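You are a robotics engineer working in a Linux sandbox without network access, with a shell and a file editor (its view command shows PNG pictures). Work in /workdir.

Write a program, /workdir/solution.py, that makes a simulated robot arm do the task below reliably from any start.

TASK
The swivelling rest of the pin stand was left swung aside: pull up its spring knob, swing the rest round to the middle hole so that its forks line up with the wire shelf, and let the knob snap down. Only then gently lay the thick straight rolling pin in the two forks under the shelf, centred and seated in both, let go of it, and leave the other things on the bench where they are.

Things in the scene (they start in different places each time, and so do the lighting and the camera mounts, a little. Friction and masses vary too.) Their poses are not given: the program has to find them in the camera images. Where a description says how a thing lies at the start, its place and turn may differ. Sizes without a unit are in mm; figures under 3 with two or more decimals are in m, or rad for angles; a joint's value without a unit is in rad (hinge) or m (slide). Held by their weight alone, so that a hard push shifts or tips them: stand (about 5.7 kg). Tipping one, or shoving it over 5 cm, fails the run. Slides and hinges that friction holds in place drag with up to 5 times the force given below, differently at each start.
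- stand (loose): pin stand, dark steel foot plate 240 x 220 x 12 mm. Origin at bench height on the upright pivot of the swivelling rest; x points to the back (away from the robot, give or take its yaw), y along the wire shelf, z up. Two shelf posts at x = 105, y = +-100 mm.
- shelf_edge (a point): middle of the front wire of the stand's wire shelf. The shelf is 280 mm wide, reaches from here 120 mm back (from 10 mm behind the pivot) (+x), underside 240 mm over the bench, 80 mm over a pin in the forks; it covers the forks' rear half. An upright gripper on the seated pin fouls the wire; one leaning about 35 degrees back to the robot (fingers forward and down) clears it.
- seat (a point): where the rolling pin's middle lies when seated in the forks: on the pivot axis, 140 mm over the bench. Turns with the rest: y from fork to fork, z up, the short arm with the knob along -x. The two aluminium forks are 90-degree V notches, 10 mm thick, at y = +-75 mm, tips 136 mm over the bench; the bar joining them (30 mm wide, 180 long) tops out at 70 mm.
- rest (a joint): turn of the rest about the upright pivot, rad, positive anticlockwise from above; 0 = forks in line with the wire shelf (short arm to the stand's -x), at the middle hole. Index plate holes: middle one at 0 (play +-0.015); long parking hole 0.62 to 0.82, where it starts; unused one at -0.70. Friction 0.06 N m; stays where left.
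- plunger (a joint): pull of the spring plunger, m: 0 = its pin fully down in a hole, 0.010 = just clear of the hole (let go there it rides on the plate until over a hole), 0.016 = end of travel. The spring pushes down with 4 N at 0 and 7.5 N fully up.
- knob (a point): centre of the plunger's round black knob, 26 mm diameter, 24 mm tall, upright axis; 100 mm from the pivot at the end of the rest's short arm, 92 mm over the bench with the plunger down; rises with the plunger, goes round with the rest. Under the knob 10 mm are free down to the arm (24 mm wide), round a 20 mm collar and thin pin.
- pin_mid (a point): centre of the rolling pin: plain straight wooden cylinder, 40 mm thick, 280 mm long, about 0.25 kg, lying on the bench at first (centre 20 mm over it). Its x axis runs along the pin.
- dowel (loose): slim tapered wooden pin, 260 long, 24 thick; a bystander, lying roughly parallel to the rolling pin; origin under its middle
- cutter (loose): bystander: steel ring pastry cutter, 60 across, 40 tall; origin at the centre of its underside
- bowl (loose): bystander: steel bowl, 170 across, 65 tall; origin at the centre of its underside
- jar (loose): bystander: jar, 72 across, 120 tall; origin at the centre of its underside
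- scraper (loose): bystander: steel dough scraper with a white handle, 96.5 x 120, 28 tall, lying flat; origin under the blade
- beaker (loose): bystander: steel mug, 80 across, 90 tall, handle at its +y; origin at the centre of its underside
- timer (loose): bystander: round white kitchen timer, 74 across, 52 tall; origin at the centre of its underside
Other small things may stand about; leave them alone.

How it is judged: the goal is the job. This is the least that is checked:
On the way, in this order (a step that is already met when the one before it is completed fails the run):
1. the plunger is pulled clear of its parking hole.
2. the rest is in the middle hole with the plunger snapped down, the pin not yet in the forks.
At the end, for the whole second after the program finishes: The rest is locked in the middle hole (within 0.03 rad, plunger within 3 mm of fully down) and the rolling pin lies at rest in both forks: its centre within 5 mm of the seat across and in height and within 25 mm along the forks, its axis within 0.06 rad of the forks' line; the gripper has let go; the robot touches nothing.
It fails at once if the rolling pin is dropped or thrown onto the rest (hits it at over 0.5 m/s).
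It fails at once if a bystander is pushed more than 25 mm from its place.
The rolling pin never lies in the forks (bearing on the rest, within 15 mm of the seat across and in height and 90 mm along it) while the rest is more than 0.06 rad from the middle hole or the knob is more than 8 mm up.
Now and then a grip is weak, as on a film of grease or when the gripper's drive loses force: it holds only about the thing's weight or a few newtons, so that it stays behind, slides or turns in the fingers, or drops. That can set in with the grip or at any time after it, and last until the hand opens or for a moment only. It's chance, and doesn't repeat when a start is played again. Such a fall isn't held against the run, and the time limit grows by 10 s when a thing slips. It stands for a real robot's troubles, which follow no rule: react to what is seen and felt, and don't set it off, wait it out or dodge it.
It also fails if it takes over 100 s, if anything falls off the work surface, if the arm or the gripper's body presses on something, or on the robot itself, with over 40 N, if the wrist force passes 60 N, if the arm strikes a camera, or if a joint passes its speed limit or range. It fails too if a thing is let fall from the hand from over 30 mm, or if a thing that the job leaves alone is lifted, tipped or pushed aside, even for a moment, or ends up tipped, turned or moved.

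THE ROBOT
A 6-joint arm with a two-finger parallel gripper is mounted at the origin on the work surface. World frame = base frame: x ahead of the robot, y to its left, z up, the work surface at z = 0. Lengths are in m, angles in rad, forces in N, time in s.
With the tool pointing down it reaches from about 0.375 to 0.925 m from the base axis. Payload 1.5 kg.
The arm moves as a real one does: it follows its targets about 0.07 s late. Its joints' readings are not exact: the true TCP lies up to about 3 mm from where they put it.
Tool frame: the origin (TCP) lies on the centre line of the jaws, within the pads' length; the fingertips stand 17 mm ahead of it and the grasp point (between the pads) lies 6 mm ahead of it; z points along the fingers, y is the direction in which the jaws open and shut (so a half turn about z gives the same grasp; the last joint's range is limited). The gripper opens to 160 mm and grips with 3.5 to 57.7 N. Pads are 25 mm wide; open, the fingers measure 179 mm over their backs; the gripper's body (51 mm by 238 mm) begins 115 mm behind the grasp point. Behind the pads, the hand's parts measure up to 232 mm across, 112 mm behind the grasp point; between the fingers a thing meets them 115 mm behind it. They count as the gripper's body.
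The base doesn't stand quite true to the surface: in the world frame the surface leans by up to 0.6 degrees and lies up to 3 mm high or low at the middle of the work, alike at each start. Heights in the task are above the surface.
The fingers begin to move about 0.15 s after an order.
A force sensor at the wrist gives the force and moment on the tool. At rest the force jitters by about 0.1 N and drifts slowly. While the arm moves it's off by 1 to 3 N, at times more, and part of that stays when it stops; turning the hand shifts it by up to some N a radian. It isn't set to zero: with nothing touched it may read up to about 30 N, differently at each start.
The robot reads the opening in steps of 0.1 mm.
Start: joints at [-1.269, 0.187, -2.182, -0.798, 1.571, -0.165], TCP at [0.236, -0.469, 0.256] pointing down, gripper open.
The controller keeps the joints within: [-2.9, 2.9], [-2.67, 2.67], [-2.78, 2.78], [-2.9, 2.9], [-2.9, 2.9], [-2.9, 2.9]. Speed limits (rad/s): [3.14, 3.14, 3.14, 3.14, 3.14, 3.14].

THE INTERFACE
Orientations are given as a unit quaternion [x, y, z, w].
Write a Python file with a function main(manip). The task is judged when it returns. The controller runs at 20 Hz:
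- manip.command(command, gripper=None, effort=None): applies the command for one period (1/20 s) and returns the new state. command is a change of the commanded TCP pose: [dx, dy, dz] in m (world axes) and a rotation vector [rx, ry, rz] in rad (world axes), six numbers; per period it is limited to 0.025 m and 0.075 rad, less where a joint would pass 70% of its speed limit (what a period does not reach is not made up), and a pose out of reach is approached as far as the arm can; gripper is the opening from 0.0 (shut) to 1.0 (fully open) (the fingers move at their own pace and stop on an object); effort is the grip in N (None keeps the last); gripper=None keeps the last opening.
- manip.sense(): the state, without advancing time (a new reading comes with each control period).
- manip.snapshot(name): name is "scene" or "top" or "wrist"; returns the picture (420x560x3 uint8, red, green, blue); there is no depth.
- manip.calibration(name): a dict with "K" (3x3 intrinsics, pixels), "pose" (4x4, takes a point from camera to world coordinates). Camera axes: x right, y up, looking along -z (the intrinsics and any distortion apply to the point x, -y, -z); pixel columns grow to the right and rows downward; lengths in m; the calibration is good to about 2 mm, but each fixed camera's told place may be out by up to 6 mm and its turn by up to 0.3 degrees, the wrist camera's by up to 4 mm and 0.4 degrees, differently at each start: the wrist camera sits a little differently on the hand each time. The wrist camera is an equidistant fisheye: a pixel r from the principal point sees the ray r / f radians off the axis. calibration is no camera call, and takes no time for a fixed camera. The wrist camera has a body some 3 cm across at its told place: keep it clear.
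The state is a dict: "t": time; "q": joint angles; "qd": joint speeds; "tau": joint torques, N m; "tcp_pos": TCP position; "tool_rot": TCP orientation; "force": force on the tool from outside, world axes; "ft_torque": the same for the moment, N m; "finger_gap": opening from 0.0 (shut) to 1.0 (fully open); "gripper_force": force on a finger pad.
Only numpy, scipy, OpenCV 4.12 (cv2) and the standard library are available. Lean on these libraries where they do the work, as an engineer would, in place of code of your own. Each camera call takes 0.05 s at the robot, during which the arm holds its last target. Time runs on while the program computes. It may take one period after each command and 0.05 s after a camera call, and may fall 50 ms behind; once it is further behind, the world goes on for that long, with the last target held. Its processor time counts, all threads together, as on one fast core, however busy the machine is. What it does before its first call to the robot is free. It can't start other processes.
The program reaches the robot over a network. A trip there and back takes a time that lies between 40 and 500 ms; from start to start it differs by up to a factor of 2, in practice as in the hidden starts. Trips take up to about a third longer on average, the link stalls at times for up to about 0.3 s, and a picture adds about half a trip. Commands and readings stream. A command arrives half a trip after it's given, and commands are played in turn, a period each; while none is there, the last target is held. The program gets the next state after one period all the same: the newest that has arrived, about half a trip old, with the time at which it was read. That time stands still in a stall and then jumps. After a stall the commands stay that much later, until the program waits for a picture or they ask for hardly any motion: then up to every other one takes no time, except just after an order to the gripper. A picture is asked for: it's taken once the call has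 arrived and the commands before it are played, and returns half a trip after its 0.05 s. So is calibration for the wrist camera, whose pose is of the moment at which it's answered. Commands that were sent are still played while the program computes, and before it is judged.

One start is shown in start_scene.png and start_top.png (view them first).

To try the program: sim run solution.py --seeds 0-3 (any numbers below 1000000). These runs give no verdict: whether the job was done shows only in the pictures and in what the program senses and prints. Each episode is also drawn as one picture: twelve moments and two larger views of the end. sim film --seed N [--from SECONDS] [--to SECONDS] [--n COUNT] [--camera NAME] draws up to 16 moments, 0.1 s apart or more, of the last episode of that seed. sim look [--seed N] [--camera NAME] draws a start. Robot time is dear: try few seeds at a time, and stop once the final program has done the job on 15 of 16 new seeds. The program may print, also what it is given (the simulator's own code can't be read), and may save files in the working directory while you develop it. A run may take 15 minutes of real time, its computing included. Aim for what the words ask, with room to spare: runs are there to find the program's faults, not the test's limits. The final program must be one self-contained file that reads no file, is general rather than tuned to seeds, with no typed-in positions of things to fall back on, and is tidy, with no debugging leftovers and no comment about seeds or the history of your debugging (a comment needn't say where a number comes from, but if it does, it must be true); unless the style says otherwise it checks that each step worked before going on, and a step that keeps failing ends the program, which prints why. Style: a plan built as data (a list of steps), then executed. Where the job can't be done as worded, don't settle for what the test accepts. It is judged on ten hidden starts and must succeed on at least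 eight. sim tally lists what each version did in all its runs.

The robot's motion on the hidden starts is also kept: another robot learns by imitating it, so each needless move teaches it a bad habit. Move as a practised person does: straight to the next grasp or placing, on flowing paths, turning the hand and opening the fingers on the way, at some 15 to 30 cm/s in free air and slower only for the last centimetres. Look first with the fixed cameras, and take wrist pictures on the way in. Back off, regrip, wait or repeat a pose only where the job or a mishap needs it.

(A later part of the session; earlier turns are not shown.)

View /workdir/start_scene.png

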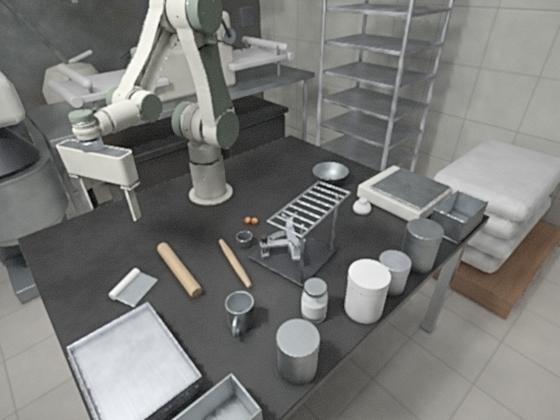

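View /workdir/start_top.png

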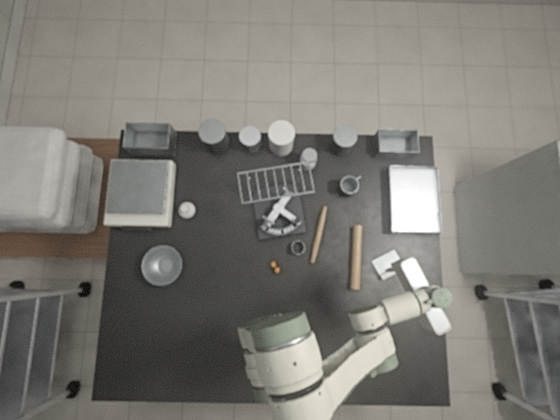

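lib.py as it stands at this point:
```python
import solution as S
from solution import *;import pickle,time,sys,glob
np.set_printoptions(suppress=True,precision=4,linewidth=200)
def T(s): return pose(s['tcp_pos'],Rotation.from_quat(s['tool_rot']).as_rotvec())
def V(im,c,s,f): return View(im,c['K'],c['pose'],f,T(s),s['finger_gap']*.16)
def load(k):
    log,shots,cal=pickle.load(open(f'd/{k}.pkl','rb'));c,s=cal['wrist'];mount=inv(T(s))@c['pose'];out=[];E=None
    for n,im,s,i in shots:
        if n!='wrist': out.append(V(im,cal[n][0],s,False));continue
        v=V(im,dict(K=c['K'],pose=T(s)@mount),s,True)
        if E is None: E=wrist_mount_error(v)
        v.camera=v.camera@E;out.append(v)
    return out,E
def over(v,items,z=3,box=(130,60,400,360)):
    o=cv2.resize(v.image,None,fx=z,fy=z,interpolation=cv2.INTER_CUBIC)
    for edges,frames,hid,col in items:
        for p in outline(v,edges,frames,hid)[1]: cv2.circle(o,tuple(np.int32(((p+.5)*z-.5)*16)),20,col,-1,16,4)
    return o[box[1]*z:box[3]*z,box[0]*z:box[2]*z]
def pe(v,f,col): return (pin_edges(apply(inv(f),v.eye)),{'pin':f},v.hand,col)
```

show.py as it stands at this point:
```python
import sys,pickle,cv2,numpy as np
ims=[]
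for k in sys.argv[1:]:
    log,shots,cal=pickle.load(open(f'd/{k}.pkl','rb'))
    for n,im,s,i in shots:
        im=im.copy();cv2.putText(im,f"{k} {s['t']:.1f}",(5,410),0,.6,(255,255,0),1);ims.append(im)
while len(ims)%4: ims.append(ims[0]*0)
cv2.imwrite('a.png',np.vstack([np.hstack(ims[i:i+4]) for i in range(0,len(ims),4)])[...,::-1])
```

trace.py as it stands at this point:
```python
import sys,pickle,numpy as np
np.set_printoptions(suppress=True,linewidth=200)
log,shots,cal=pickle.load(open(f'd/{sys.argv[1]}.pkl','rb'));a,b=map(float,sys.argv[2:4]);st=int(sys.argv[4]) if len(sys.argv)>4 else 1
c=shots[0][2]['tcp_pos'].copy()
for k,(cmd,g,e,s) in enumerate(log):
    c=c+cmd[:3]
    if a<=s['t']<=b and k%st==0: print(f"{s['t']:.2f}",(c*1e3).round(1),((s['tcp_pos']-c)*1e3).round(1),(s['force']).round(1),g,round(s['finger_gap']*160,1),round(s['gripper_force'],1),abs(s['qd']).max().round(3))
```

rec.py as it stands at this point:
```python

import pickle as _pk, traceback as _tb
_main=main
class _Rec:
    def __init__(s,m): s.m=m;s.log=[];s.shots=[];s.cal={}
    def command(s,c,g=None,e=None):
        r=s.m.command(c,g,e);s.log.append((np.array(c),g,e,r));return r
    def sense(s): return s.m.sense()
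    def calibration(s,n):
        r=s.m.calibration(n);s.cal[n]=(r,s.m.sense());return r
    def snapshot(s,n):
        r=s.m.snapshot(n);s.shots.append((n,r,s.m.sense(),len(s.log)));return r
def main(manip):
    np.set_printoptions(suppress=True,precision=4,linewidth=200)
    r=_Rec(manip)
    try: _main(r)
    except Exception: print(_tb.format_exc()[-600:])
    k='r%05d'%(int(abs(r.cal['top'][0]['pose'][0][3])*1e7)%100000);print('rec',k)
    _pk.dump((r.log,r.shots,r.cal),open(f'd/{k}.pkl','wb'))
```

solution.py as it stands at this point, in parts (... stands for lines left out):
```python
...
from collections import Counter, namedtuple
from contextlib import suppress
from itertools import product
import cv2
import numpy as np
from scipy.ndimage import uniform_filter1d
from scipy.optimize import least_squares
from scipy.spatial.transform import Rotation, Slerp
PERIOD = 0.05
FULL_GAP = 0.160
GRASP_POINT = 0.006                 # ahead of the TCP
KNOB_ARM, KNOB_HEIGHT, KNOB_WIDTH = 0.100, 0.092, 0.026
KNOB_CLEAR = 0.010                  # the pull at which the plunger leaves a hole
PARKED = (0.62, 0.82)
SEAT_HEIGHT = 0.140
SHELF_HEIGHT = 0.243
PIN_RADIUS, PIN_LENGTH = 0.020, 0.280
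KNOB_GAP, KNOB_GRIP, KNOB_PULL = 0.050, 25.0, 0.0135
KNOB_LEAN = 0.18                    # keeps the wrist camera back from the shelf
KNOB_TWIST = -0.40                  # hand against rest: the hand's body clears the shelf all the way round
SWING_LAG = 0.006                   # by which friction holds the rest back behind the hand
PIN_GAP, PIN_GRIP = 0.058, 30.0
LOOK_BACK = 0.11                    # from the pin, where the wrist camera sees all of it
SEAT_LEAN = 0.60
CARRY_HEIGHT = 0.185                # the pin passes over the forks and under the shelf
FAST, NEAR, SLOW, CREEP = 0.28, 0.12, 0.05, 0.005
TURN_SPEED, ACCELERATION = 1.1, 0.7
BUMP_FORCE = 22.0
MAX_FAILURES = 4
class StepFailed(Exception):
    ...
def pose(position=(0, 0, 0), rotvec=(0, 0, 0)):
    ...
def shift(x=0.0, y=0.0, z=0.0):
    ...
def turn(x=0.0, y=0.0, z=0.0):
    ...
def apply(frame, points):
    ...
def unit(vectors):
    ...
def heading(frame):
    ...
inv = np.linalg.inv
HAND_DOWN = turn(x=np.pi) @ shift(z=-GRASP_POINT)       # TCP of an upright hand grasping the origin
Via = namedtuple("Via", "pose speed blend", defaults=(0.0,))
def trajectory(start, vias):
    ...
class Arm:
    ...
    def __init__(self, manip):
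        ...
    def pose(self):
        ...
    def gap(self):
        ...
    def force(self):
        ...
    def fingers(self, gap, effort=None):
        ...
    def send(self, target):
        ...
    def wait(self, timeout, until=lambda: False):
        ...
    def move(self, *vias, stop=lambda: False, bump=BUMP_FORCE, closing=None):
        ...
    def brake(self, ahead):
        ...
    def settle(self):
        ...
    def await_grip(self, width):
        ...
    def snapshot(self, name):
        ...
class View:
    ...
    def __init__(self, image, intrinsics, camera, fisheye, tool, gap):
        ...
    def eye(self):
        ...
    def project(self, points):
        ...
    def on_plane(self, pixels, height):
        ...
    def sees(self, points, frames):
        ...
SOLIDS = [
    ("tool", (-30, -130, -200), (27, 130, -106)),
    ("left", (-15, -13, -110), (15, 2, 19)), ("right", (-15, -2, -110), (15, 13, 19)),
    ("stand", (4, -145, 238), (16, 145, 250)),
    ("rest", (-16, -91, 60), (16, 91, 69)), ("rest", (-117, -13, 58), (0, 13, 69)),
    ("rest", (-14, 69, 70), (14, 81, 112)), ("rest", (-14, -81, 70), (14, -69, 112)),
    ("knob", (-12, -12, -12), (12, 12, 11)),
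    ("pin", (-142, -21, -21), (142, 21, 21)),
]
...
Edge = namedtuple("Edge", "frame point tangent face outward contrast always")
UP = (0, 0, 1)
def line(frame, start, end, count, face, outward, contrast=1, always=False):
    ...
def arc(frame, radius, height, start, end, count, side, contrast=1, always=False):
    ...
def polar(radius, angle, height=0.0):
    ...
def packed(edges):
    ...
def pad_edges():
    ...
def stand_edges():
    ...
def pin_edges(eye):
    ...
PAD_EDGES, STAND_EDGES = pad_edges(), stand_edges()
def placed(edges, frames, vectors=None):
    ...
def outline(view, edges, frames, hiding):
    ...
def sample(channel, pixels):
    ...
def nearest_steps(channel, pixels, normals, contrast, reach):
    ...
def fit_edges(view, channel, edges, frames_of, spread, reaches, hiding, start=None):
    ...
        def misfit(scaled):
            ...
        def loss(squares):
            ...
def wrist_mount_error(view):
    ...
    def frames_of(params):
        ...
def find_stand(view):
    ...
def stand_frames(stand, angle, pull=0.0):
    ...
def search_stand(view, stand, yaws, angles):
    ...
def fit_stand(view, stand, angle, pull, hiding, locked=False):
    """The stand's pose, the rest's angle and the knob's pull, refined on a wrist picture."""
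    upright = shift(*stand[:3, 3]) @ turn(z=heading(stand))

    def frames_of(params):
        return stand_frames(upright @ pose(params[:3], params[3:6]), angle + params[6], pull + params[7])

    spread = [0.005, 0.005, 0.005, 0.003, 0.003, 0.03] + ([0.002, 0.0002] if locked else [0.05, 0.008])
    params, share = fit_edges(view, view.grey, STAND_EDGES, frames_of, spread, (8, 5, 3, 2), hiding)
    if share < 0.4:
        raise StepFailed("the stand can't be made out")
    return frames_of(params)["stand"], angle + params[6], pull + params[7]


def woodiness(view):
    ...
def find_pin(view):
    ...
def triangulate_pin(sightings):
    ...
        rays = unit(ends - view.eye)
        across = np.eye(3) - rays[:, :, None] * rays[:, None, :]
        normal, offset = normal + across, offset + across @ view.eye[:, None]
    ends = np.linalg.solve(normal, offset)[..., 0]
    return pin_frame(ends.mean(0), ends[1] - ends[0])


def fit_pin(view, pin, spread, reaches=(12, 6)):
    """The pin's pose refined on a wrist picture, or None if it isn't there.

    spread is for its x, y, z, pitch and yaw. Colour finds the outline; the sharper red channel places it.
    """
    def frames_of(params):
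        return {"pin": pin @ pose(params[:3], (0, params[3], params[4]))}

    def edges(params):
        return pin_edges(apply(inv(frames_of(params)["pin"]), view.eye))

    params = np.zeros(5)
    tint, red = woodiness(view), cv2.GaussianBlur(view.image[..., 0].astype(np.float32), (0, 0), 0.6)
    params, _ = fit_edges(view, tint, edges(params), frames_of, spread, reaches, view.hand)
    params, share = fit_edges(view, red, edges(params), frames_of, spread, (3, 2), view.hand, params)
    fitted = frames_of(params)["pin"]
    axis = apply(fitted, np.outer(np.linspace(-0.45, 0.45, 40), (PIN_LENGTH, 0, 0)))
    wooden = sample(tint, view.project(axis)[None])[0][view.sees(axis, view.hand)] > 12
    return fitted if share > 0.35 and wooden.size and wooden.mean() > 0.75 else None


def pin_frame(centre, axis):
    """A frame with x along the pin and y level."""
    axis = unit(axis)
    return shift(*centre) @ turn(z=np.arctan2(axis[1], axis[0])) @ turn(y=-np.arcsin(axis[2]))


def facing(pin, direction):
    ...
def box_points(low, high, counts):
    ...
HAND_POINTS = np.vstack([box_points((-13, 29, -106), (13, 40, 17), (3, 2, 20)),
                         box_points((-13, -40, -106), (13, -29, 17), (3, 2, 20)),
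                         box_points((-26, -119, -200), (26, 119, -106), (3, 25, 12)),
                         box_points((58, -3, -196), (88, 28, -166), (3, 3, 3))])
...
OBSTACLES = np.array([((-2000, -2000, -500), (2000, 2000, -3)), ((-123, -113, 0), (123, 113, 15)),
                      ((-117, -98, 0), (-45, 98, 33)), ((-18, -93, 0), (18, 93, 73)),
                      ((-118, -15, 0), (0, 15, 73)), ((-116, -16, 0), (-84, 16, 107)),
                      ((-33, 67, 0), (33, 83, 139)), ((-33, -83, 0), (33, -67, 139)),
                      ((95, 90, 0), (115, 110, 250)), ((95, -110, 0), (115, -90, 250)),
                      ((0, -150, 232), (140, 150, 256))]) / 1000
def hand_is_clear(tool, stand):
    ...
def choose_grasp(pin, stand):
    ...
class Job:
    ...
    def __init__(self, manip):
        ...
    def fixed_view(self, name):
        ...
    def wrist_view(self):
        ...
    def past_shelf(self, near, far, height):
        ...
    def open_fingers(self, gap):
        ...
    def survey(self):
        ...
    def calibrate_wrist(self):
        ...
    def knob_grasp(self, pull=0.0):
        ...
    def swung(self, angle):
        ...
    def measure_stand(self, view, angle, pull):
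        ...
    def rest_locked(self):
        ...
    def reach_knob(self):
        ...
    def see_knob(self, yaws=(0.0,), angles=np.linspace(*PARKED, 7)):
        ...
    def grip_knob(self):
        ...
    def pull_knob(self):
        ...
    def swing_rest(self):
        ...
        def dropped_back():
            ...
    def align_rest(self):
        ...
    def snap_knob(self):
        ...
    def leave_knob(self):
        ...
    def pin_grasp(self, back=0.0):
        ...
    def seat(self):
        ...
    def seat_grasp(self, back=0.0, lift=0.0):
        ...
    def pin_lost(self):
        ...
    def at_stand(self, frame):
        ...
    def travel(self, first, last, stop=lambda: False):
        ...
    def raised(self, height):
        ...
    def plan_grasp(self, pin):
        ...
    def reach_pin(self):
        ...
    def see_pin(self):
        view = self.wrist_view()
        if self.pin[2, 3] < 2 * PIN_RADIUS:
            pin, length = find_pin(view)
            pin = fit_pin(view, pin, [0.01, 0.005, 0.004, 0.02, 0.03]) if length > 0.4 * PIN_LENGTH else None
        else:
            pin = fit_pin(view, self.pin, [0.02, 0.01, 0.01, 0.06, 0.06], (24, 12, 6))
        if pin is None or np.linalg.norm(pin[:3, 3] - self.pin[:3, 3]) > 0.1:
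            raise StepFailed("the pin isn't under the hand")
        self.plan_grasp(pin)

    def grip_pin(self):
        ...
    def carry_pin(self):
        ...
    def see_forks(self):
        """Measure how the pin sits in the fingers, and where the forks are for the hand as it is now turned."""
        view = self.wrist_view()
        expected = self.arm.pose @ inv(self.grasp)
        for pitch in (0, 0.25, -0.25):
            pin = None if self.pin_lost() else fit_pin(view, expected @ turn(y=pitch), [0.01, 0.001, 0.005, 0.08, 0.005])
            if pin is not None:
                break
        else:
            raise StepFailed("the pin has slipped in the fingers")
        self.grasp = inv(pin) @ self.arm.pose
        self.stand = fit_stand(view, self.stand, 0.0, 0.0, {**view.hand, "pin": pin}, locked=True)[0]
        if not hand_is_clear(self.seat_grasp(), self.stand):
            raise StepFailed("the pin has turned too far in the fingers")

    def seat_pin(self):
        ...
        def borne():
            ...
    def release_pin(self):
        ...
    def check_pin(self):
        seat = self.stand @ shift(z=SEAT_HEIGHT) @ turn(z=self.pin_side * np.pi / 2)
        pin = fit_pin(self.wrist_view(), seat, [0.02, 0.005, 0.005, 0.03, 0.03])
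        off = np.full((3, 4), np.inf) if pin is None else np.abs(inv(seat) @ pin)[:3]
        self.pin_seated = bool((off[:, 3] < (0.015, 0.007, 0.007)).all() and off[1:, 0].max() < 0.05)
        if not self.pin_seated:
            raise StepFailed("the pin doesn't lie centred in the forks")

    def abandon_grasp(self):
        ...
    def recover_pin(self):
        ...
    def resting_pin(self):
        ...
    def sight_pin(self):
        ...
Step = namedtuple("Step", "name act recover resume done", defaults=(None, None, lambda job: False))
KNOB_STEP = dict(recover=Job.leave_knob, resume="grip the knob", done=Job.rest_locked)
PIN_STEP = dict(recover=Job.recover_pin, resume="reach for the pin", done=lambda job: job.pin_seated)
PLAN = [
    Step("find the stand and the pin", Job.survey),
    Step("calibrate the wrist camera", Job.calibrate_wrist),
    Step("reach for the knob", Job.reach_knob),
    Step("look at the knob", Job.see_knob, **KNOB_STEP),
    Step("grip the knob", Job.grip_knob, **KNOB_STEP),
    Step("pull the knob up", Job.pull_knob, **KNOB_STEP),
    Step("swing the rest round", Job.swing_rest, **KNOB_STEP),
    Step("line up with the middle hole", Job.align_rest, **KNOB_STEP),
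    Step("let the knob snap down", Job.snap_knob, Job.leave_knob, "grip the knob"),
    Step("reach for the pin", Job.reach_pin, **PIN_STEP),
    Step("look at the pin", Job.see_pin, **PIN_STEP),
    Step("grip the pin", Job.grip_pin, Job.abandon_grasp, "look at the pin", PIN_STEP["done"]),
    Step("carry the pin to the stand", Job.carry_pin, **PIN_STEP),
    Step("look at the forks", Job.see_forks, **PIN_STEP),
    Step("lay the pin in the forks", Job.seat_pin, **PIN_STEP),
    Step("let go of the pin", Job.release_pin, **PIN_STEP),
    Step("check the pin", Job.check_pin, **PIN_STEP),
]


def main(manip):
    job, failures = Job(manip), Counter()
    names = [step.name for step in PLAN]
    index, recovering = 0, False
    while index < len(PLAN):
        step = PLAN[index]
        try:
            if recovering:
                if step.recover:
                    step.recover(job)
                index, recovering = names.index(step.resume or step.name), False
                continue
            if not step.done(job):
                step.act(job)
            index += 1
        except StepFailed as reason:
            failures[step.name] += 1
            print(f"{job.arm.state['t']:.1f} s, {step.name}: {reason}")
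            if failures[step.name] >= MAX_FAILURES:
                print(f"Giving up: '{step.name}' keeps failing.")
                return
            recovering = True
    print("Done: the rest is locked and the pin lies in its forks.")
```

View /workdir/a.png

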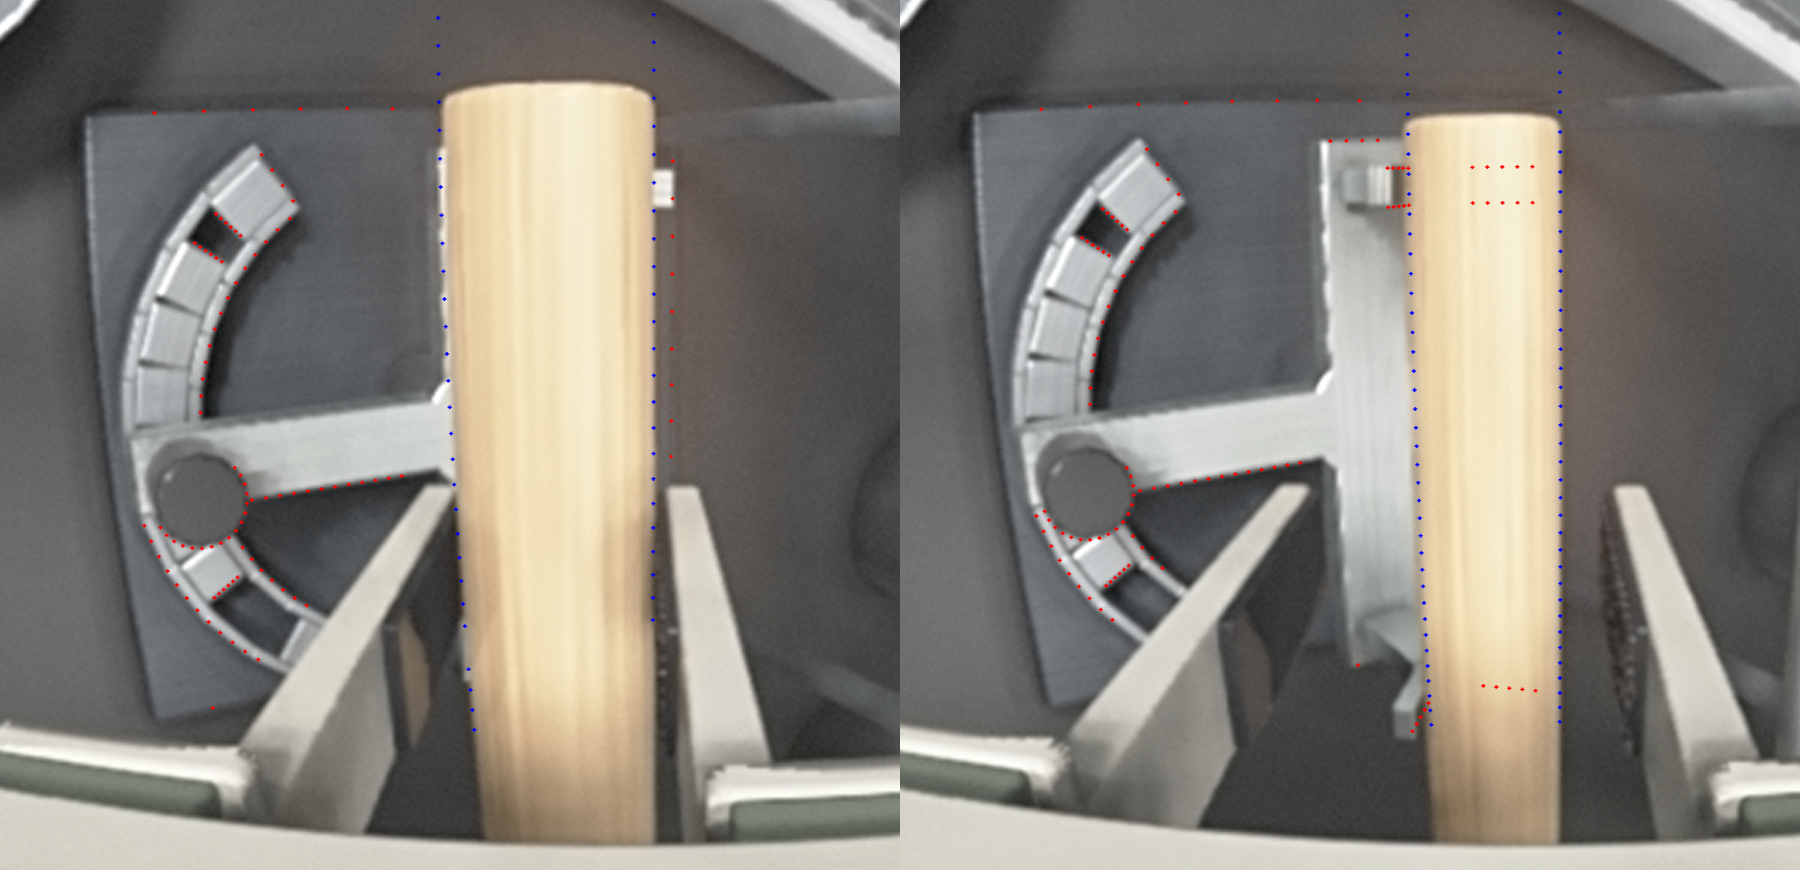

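```bash
cd /workdir; python3 - <<'E'
s=open('solution.py').read()
a=s.index('def fit_pin(');b=s.index('def pin_frame(')
s=s[:a]+'''def slide_to_ends(view, tint, pin):
    """The pin's frame slid along its axis to where the wood is, or None if the wood there isn't pin-long."""
    along = np.arange(-PIN_LENGTH, PIN_LENGTH, 0.002)
    top = apply(pin, np.outer(along, (1, 0, 0)) + PIN_RADIUS * unit(apply(inv(pin), view.eye) * (0, 1, 1)))
    seen = view.sees(top, view.hand)
    profile = sample(tint, view.project(top)[None])[0]
    wood = profile > max(12, 0.4 * np.percentile(profile[seen], 90)) if seen.any() else seen
    slides = along[np.abs(along) < PIN_LENGTH / 2]
    covered = np.abs(along - slides[:, None]) < PIN_LENGTH / 2
    near = np.abs(along - slides[:, None]) < PIN_LENGTH / 2 + 0.02
    right, wrong = (covered & wood & seen).sum(1), (near & (covered != wood) & seen).sum(1)
    best = np.argmax(right - wrong - np.abs(slides))
    return pin @ shift(x=slides[best]) if right[best] > 30 and wrong[best] < 0.25 * right[best] else None


def fit_pin(view, pin, spread, reaches=(12, 6)):
    """The pin's pose refined on a wrist picture, or None if it isn't there.

    spread is for its y, z, pitch and yaw. Colour finds the outline; the sharper red channel places it.
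    """
    def refined(guess, channel, reaches, start=None):
        def frames_of(params):
            return {"pin": guess @ pose(params[:3], (0, params[3], params[4]))}

        params, share = fit_edges(view, channel, pin_edges(apply(inv(guess), view.eye)), frames_of,
                                  [0.005, *spread], reaches, view.hand, start)
        return frames_of(params)["pin"], params, share

    tint, red = woodiness(view), cv2.GaussianBlur(view.image[..., 0].astype(np.float32), (0, 0), 0.6)
    rough, params, _ = refined(pin, tint, reaches)
    slid = slide_to_ends(view, tint, rough)
    if slid is None:
        return None
    fitted, _, share = refined(pin @ inv(rough) @ slid, red, (3, 2), params)
    return fitted if share > 0.35 else None


'''+s[b:]
s=s.replace("[0.01, 0.005, 0.004, 0.02, 0.03]","[0.005, 0.004, 0.02, 0.03]").replace("[0.02, 0.01, 0.01, 0.06, 0.06]","[0.01, 0.01, 0.06, 0.06]").replace("[0.01, 0.001, 0.005, 0.08, 0.005]","[0.001, 0.005, 0.08, 0.005]").replace("[0.02, 0.005, 0.005, 0.03, 0.03]","[0.005, 0.005, 0.03, 0.03]")
s=s.replace("spread = [0.005, 0.005, 0.005, 0.003, 0.003, 0.03] + ([0.002, 0.0002] if locked else [0.05, 0.008])","spread = [0.0005] * 3 + [0.001] * 4 + [0.0002] if locked else [0.005] * 3 + [0.003, 0.003, 0.03, 0.05, 0.008]")
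open('solution.py','w').write(s)
r=open('rec.py').read()
r=r.replace("def main(manip):",'''def _wrap(st):
    def act(j):
        t=j.arm.state['t']
        try: st.act(j)
        finally:
            o=f"  {t:5.2f} {st.act.__name__:15s}";n=st.act.__name__
            if n in('see_knob','pull_knob','align_rest','snap_knob','see_forks'): o+=f" {j.stand[:3,3]*1e3} yaw {heading(j.stand):.4f} ang {j.angle:.4f} pull {j.pull*1e3:.1f}"
            if n in('pull_knob','align_rest','snap_knob'): o+=f" F {j.arm.force-j.unloaded}"
            if n in('survey','see_pin'): o+=f" {j.pin[:3,3]*1e3} {j.pin[:3,0]} g {j.grasp[0,3] if j.grasp is not None else ''} roll {j.pin[2,1]:.2f}"
            if n=='see_forks': o+=f" inhand {inv(j.grasp)[:3,3]*1e3} tilt {inv(j.grasp)[2,0]:.3f}"
            if n=='seat_pin': o+=f" dz {(j.arm.pose-j.seat_grasp())[2,3]*1e3:.1f}"
            if n=='check_pin' and _last[0] is not None: o+=f" {apply(inv(j.stand),_last[0][:3,3])*1e3} {_last[0][:3,0]@j.stand[:3,:3]}"
            if len(o)>25: print(o)
    return st._replace(act=act)
PLAN[:]=map(_wrap,PLAN)
_last=[None];_fp=fit_pin
def fit_pin(*a):
    _last[0]=_fp(*a);return _last[0]
def main(manip):''').replace("precision=4","precision=2")
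open('rec.py','w').write(r)
E
python3 - <<'E'
from lib import *
vs,E=load('r89189');st=find_stand(vs[0]);st,a=search_stand(vs[2],st,[0],np.linspace(.62,.82,7));s2,a,p=fit_stand(vs[2],st,a,.003,vs[2].hand)
for v,p0 in((vs[7],vs[7].hand['tool']@inv(HAND_DOWN)),(vs[8],s2@shift(z=.14)@turn(z=np.pi/2))):
    f=fit_pin(v,p0,[0.003, 0.005, 0.08, 0.005]);s3=fit_stand(v,s2,0,0,{**v.hand,'pin':f},True)[0];print((inv(p0)@f)[:3],s3[:3,3]-s2[:3,3])
E
cat solution.py rec.py > run.py; sim run run.py --seeds 0-3
```

```text
[[ 0.9981 -0.0002 -0.0616 -0.0438]
 [ 0.0002  1.     -0.      0.0006]
 [ 0.0616 -0.      0.9981 -0.0036]] [ 0.0011 -0.0012  0.0001]
[[ 1.     -0.001  -0.0003 -0.0458]
 [ 0.001   1.     -0.     -0.0062]
 [ 0.0003 -0.      1.     -0.0074]] [ 0.0006 -0.0012 -0.0006]
seed 0: ran (22.81 s, 0.15 s of it while the program computed)
  peaks (forces smoothed over 0.04 s; joint_speed as a share of its limit): {'wrist_N': 15.2, 'joint_speed': 0.47}
  printed:
       0.00 survey          [ 423.91 -198.88   20.  ] [-0.86  0.5   0.  ] g  roll 0.00
       4.13 see_knob        [637.55 152.96  -4.57] yaw -0.0845 ang 0.7840 pull -4.0
       6.27 pull_knob       [636.98 153.12  -5.45] yaw -0.0852 ang 0.7827 pull 11.5 F [ 3.68 -0.82 -7.7 ]
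       8.89 align_rest      [638.32 153.08  -3.36] yaw -0.0825 ang -0.0006 pull 12.5 F [11.18  0.89 -7.6 ]
       9.45 snap_knob       [637.78 153.26  -3.77] yaw -0.0812 ang 0.0006 pull -2.4 F [2.75 2.65 0.01]
      12.39 see_pin         [ 422.52 -197.13   20.28] [ 0.87 -0.49 -0.01] g 0.0 roll 0.00
      16.90 see_forks       [639.52 151.48  -4.24] yaw -0.0817 ang 0.0006 pull -2.4 inhand [ 2.08 -0.31  9.23] tilt -0.018
      17.49 seat_pin        dz -0.6
      20.78 check_pin       [  0.37   2.6  137.74] [-0.02 -1.    0.02]
    Done: the rest is locked and the pin lies in its forks.
    rec r96913
seed 1: stopped at 39.25 s: the arm or the gripper's body pressed on something with over 40 N (39.25 s, 0.22 s of it while the program computed)
  peaks (forces smoothed over 0.04 s; joint_speed as a share of its limit): {'wrist_N': 20.99, 'joint_speed': 0.69}
  printed:
       0.00 survey          [ 460.49 -329.5    20.  ] [ 0.05 -1.    0.  ] g  roll 0.00
       4.20 see_knob        [561.85 283.33  -4.7 ] yaw 0.3376 ang 0.6810 pull -2.8
       6.28 pull_knob       [561.23 283.45  -5.37] yaw 0.3351 ang 0.6825 pull 12.1 F [ 3.51  1.83 -7.73]
       8.54 align_rest      [562.33 283.93  -3.68] yaw 0.3357 ang 0.0042 pull 14.7 F [ 7.69  0.26 -7.55]
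       9.04 snap_knob       [561.73 284.14  -4.15] yaw 0.3372 ang 0.0052 pull -0.3 F [ 0.9  -1.56  0.17]
      12.62 see_pin         [ 466.94 -334.72   17.46] [ 0.06 -1.   -0.01] g 0.0 roll 0.00
      17.82 see_forks       [563.29 283.06  -4.58] yaw 0.3373 ang 0.0052 pull -0.3 inhand [138.75  -2.53  19.95] tilt -0.020
      18.31 seat_pin        dz 0.4
    22.6 s, check the pin: the pin doesn't lie centred in the forks
      27.66 see_pin         [ 498.32 -131.57   20.  ] [0.99 0.14 0.  ] g 0.0 roll 0.00
    28.2 s, look at the pin: the pin isn't under the hand
      34.42 see_pin         [514.05 438.49  42.58] [ 0.82 -0.57  0.04] g 0.0 roll 0.72
    36.0 s, grip the pin: the hand met something
    36.6 s, grip the pin: the hand met something
      37.36 see_pin         [514.05 438.49  42.58] [ 0.82 -0.57  0.04] g 0.0 roll 0.72
    37.9 s, look at the pin: the pin isn't under the hand
seed 2: ran (39.73 s, 0.17 s of it while the program computed)
  peaks (forces smoothed over 0.04 s; joint_speed as a share of its limit): {'wrist_N': 21.22, 'joint_speed': 0.32}
  printed:
       0.00 survey          [ 565.59 -349.3    20.  ] [-0.66  0.75  0.  ] g  roll 0.00
       4.03 see_knob        [611.64 250.59  -4.98] yaw -0.0503 ang 0.7422 pull 1.6
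       5.93 pull_knob       [610.75 251.08  -6.63] yaw -0.0513 ang 0.7474 pull 16.6 F [ 3.92  1.32 -7.72]
       8.29 align_rest      [612.06 251.08  -4.6 ] yaw -0.0534 ang 0.0027 pull 11.4 F [ 8.15 -1.09 -7.61]
       8.69 snap_knob       [611.74 251.17  -4.72] yaw -0.0488 ang -0.0004 pull -2.3 F [ 1.04 -1.24  0.04]
      12.28 see_pin         [ 562.08 -347.88   21.91] [ 0.67 -0.74 -0.  ] g 0.0 roll 0.00
      17.28 see_forks       [612.12 249.78  -4.64] yaw -0.0486 ang -0.0004 pull -2.3 inhand [-1.6   0.45  7.53] tilt 0.036
      17.79 seat_pin        dz 3.9
    19.2 s, lay the pin in the forks: the hand met something
    20.5 s, lay the pin in the forks: the hand met something
      29.49 see_pin         [ 561.23 -347.13   22.18] [ 0.67 -0.74  0.01] g 0.0 roll 0.00
      34.69 see_forks       [613.55 249.97  -4.18] yaw -0.0491 ang -0.0004 pull -2.3 inhand [1.97 0.24 8.6 ] tilt 0.030
      35.27 seat_pin        dz 1.8
      37.59 check_pin       [ -0.52   2.97 141.84] [-0. -1. -0.]
    Done: the rest is locked and the pin lies in its forks.
    rec r67472
seed 3: stopped at 65.65 s: the arm or the gripper's body pressed on something with over 40 N (65.65 s, 0.14 s of it while the program computed)
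  peaks (forces smoothed over 0.04 s; joint_speed as a share of its limit): {'wrist_N': 15.15, 'joint_speed': 0.62}
  printed:
       0.00 survey          [ 537.02 -124.2    20.  ] [-0.98  0.19  0.  ] g  roll 0.00
       3.58 see_knob        [531.09 176.02  -1.25] yaw 0.1786 ang 0.6444 pull 10.9
       5.38 pull_knob       [530.04 176.8   -3.68] yaw 0.1810 ang 0.6425 pull 26.1 F [ 5.45  1.86 -7.84]
       7.43 align_rest      [531.05 177.37  -3.32] yaw 0.1744 ang 0.0017 pull 15.9 F [ 9.38  0.52 -7.76]
       7.84 snap_knob       [530.77 177.63  -3.4 ] yaw 0.1799 ang -0.0003 pull 1.4 F [0.8  0.2  0.01]
      10.32 see_pin         [ 535.19 -117.36   21.63] [ 0.98 -0.17 -0.01] g 0.0 roll 0.00
      14.46 see_forks       [532.79 174.63  -2.79] yaw 0.1795 ang -0.0003 pull 1.4 inhand [ 1.59 -1.46 10.37] tilt 0.040
      14.90 seat_pin        dz 1.4
      17.35 check_pin       [  9.55  -2.59 129.92] [-0.03 -1.    0.03]
    17.7 s, check the pin: the pin doesn't lie centred in the forks
      22.22 see_pin         [ 492.63 -324.45   20.  ] [ 0.99 -0.12  0.  ] g 0.0 roll 0.00
    22.6 s, look at the pin: the pin isn't under the hand
      27.80 see_pin         [546.18 172.78 122.8 ] [ 0.14 -0.99  0.03] g 0.0 roll 0.56
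      30.61 see_forks       [532.43 175.27  -2.42] yaw 0.1789 ang -0.0003 pull 1.4 inhand [-0.94 -3.25 -3.8 ] tilt -0.026
      31.03 seat_pin        dz -0.0
      34.14 check_pin       [  8.5    0.76 132.16] [-0.03 -1.    0.02]
    34.5 s, check the pin: the pin doesn't lie centred in the forks
      39.13 see_pin         [ 492.   -324.28   20.  ] [ 0.99 -0.12  0.  ] g 0.0 roll 0.00
    39.5 s, look at the pin: the pin isn't under the hand
      44.73 see_pin         [544.51 176.41 124.93] [ 0.15 -0.99  0.03] g 0.0 roll 0.56
      47.54 see_forks       [532.38 175.26  -2.45] yaw 0.1786 ang -0.0003 pull 1.4 inhand [ 1.62 -3.28 -2.82] tilt -0.014
      47.94 seat_pin        dz 0.9
      50.83 check_pin       [  9.52   2.73 130.59] [-0.05 -1.    0.04]
    51.2 s, check the pin: the pin doesn't lie centred in the forks
      55.77 see_pin         [ 492.  -324.3   20. ] [ 0.99 -0.12  0.  ] g 0.0 roll 0.00
    56.2 s, look at the pin: the pin isn't under the hand
      61.41 see_pin         [547.33 177.83 120.7 ] [ 0.12 -0.99  0.06] g 0.0 roll 0.72
      64.27 see_forks       [531.29 174.76  -3.74] yaw 0.1788 ang -0.0003 pull 1.4 inhand [  0.72  -1.44 -21.45] tilt 0.047
    64.7 s, look at the forks: the pin has turned too far in the fingers
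    65.4 s, look at the forks: the hand met something
seed 0 drawn, picture: /workdir/pics/film_9_0.png
seed 1 drawn, picture: /workdir/pics/film_9_1.png
seed 2 drawn, picture: /workdir/pics/film_9_2.png
seed 3 drawn, picture: /workdir/pics/film_9_3.png
4 run
```

```bash
cd /workdir; python3 show.py r96913 r67472; python3 trace.py r67472 17.8 21 2; ls d
```

View /workdir/a.png

```bash
cd /workdir; sim film --seed 1 --from 14 --to 39 --n 16 --camera top; sim film --seed 3 --from 3.8 --to 18 --n 12 --camera wrist
```

```text
17.82 [567.4 258.6 180.4] [ 2.1 -5.6  5.9] [ -1.4  -4.9 -20.5] 0.0 39.6 30.0 0.009
17.94 [570.7 258.2 178.6] [-1.3 -5.3  7.2] [ -1.5  -5.1 -20.4] 0.0 39.6 30.0 0.006
18.03 [579.2 257.2 174.1] [-9.8 -4.5 11.5] [ -1.4  -5.4 -20.2] 0.0 39.6 30.0 0.005
18.14 [589.6 256.  168.4] [-20.   -3.3  16.2] [ -2.3  -5.3 -20. ] 0.0 39.6 30.0 0.063
18.23 [598.3 255.  162.4] [-24.5  -1.8  19.5] [ -2.2  -4.9 -19.9] 0.0 39.6 30.0 0.245
18.34 [602.8 254.5 157.7] [-17.8  -2.6  18.6] [ -0.6  -5.5 -20.4] 0.0 39.6 30.0 0.34
18.43 [605.  254.3 153.3] [-10.2  -3.7  17.3] [ -0.7  -4.9 -19.9] 0.0 39.6 30.0 0.302
18.54 [605.8 254.2 148.4] [-3.3 -4.7 15.8] [  0.1  -4.7 -21.5] 0.0 39.6 30.0 0.13
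18.63 [605.8 254.2 143.4] [-1.3 -4.8 17.9] [ -1.3  -4.8 -19.6] 0.0 39.6 30.0 0.1
18.74 [605.8 254.2 139.1] [ 0.8 -5.4 17.5] [ -0.8  -4.6 -20.3] 0.0 39.6 30.0 0.14
18.83 [605.8 254.2 137.6] [ 1.5 -5.4 14.7] [ -0.8  -5.  -20.3] 0.0 39.6 30.0 0.148
18.94 [605.8 254.2 137.1] [ 1.5 -5.1 10.1] [ -3.5  -5.1 -17.6] 0.0 39.6 30.0 0.136
18.97 [605.8 254.2 136.6] [ 1.6 -4.9  9.8] [ -3.6  -4.8 -16.9] 0.0 39.6 30.0 0.124
19.14 [605.8 254.2 136.1] [ 2.4 -4.7  9.7] [-14.1  -6.   -5.2] 0.0 39.6 30.0 0.016
19.23 [605.8 254.2 135.9] [ 2.4 -4.7  9.9] [-14.8  -6.2  -5.2] 0.0 39.6 30.0 0.006
19.33 [605.8 254.2 135.9] [ 2.4 -4.7  9.9] [-14.6  -6.3  -5.5] 0.0 39.6 30.0 0.01
19.43 [605.8 254.2 135.9] [ 2.4 -4.7  9.9] [-16.8  -6.5  -3.7] 0.0 39.6 30.0 0.022
19.54 [605.8 254.2 135.9] [ 2.7 -4.7  9.9] [-15.2  -5.9  -3.5] 0.0 39.6 30.0 0.014
19.64 [605.8 254.2 135.9] [ 2.9 -4.7  9.8] [-15.8  -6.3  -2.9] 0.0 39.6 30.0 0.006
19.72 [605.8 254.2 135.9] [ 2.9 -4.7  9.8] [-15.7  -6.3  -2.8] 0.0 39.6 30.0 0.002
19.84 [605.8 254.2 135.9] [ 2.9 -4.7  9.8] [-15.8  -6.3  -2.8] 0.0 39.6 30.0 0.002
19.93 [605.8 254.2 135.9] [ 2.9 -4.7  9.8] [-15.9  -6.4  -2.9] 0.0 39.6 30.0 0.001
20.04 [605.8 254.2 135.9] [ 2.9 -4.7  9.8] [-15.8  -6.3  -2.8] 0.0 39.6 30.0 0.003
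20.14 [605.  254.3 137.1] [ 3.8 -4.8  8.6] [-15.7  -6.2  -2.8] 0.0 39.6 30.0 0.001
20.23 [601.1 254.7 142.8] [ 7.7 -5.2  2.8] [-15.7  -6.1  -2.9] 0.0 39.6 30.0 0.002
20.33 [593.2 255.4 154.4] [15.6 -5.9 -8.7] [-15.7  -6.3  -2.8] 0.0 39.6 30.0 0.003
20.43 [582.2 247.8 168.1] [ 25.6   1.6 -23. ] [  0.1  -3.5 -17.9] 0.0 39.6 30.0 0.308
20.53 [577.  237.9 172.9] [ 26.1   9.5 -23.1] [  3.2  -6.1 -20.1] 0.0 39.6 30.0 0.298
20.64 [577.  237.9 172.9] [ 14.4  10.9 -10.6] [ -1.3  -2.  -21.6] 0.0 39.6 30.0 0.46
20.74 [577.  237.9 172.9] [3.9 2.8 3. ] [ -3.1  -3.7 -17.6] 0.0 39.6 30.0 0.407
20.83 [577.  237.9 172.9] [ 1.3 -6.8  6.3] [ -2.2  -8.6 -19.1] 0.0 39.6 30.0 0.058
20.94 [577.  237.9 172.9] [ 1.4 -5.1  4.6] [ -2.   -4.8 -20.3] 0.0 39.6 30.0 0.028
e0.pkl
p0.pkl
p1.pkl
r67472.pkl
r89189.pkl
r96913.pkl
```

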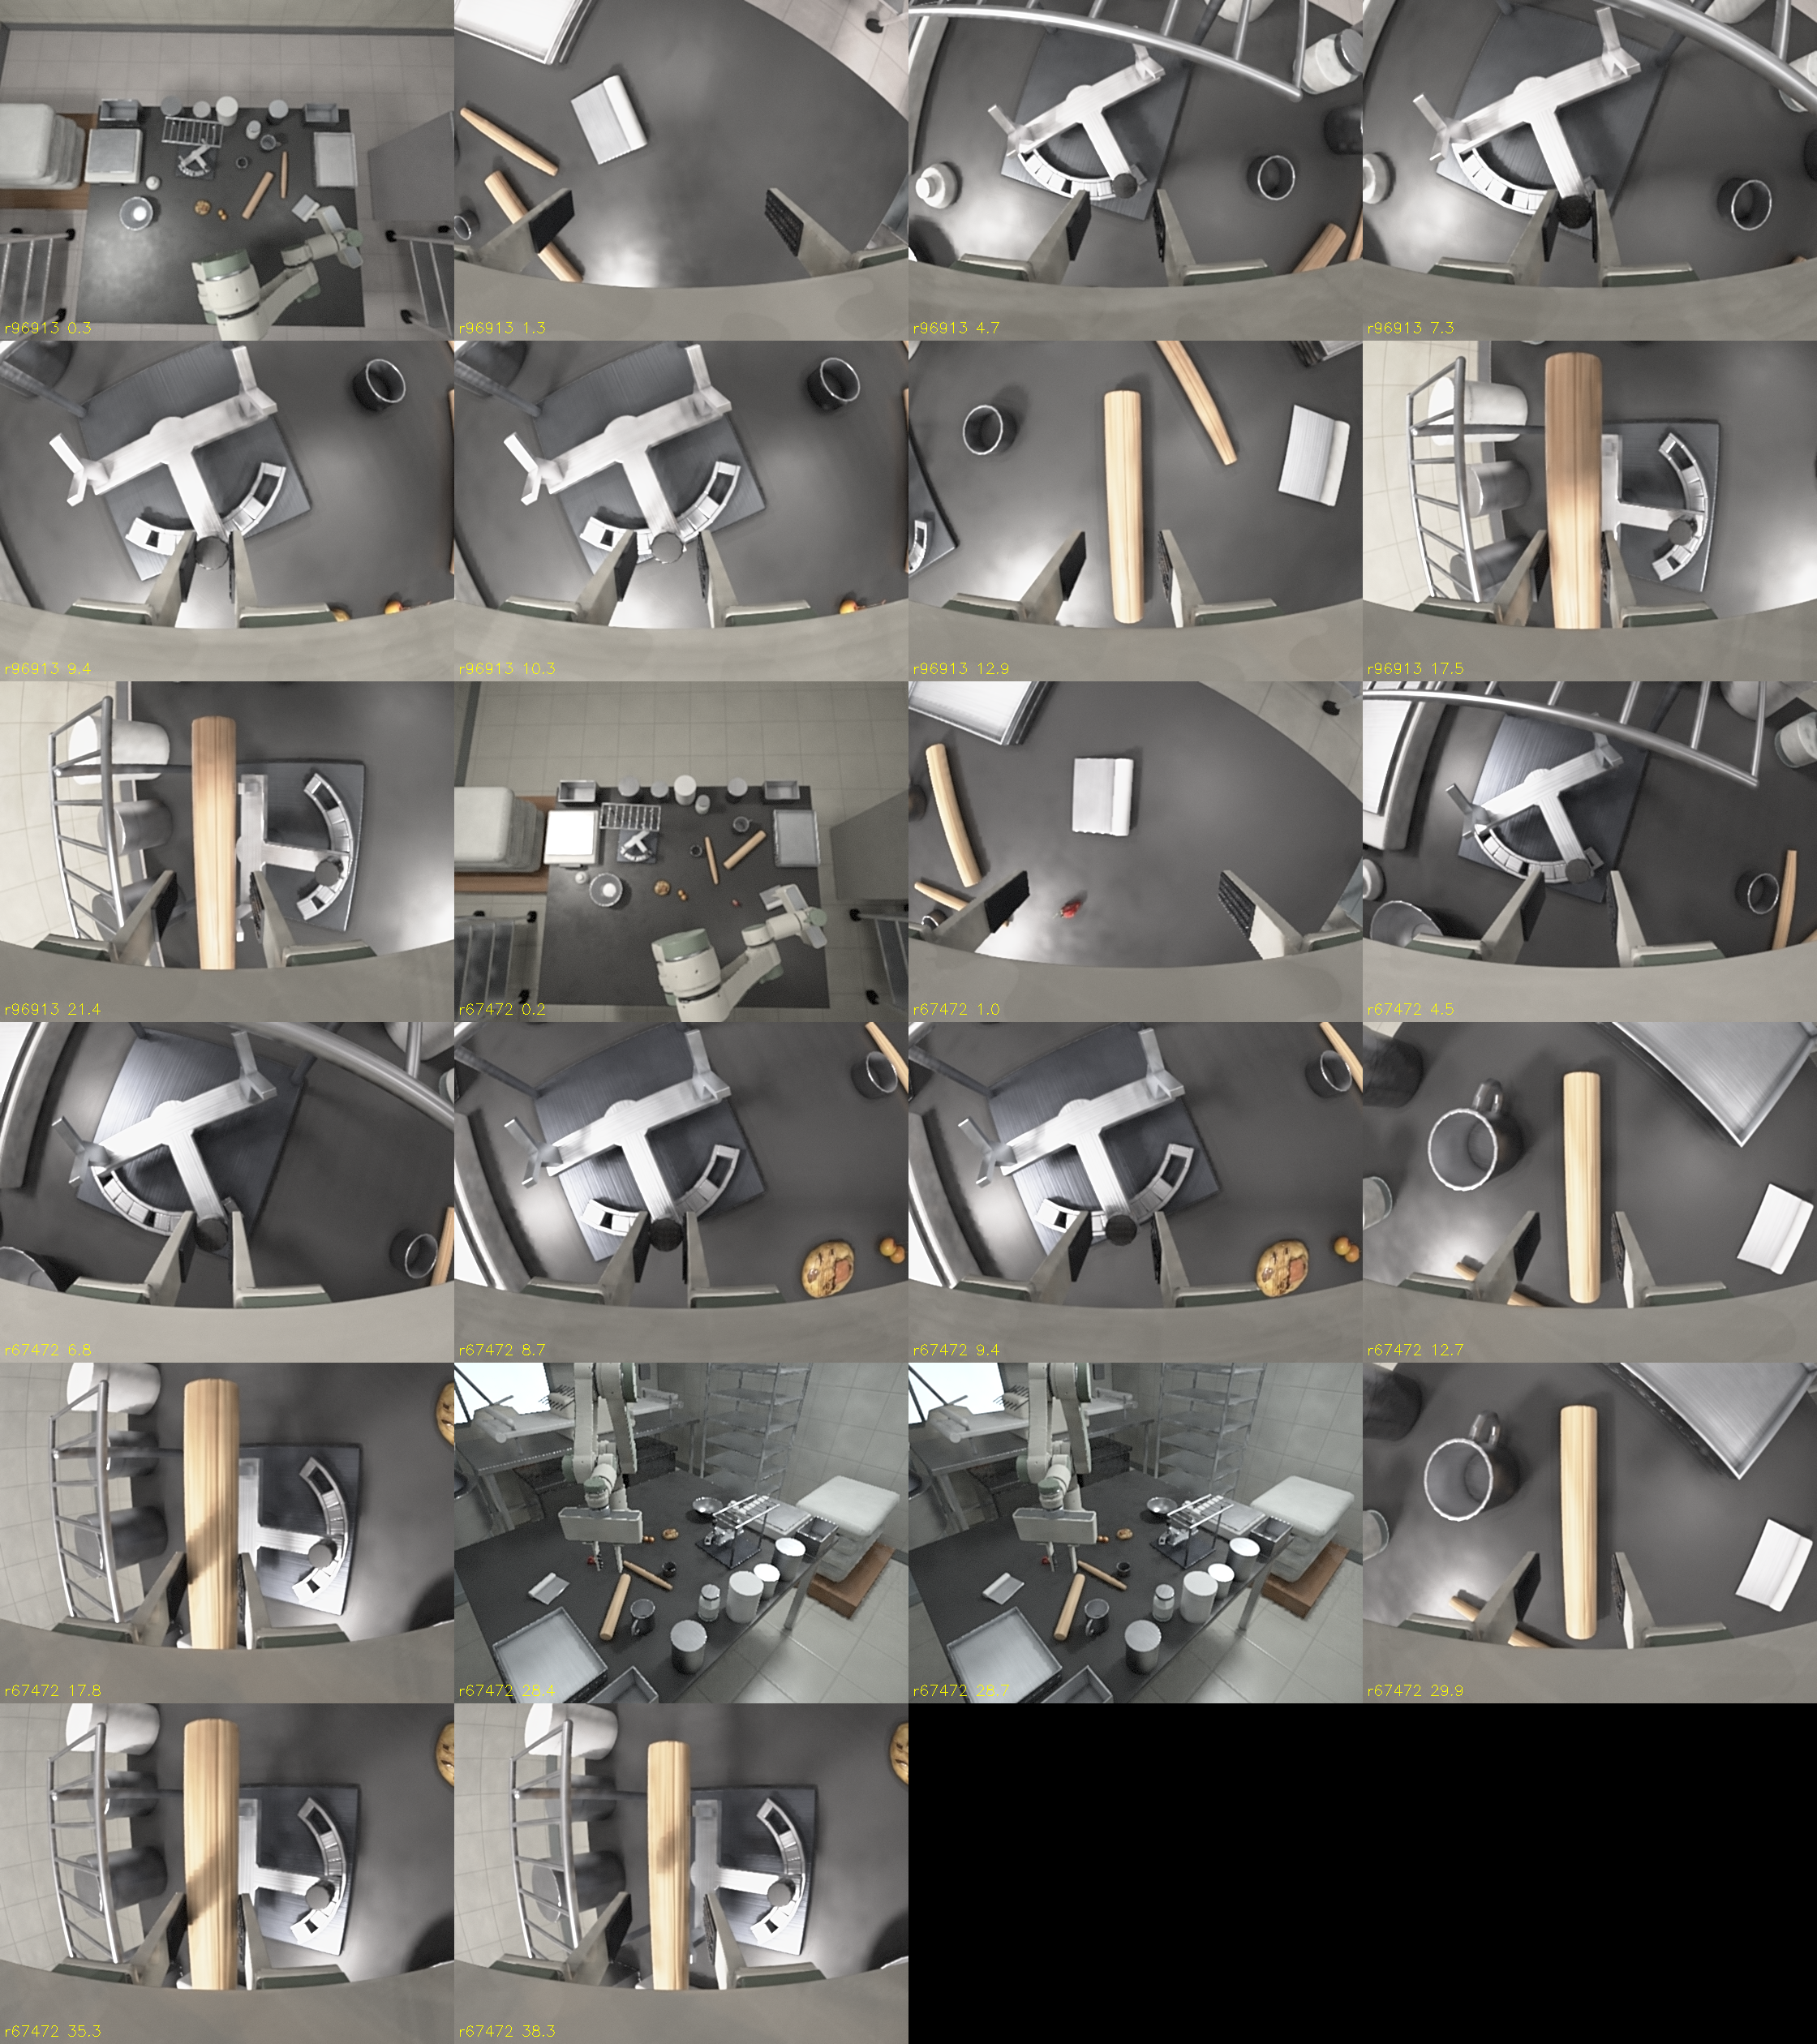

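```text
picture: /workdir/pics/part_0_1.png
picture: /workdir/pics/part_1_3.png
```

View /workdir/pics/part_0_1.png

View /workdir/pics/part_1_3.png

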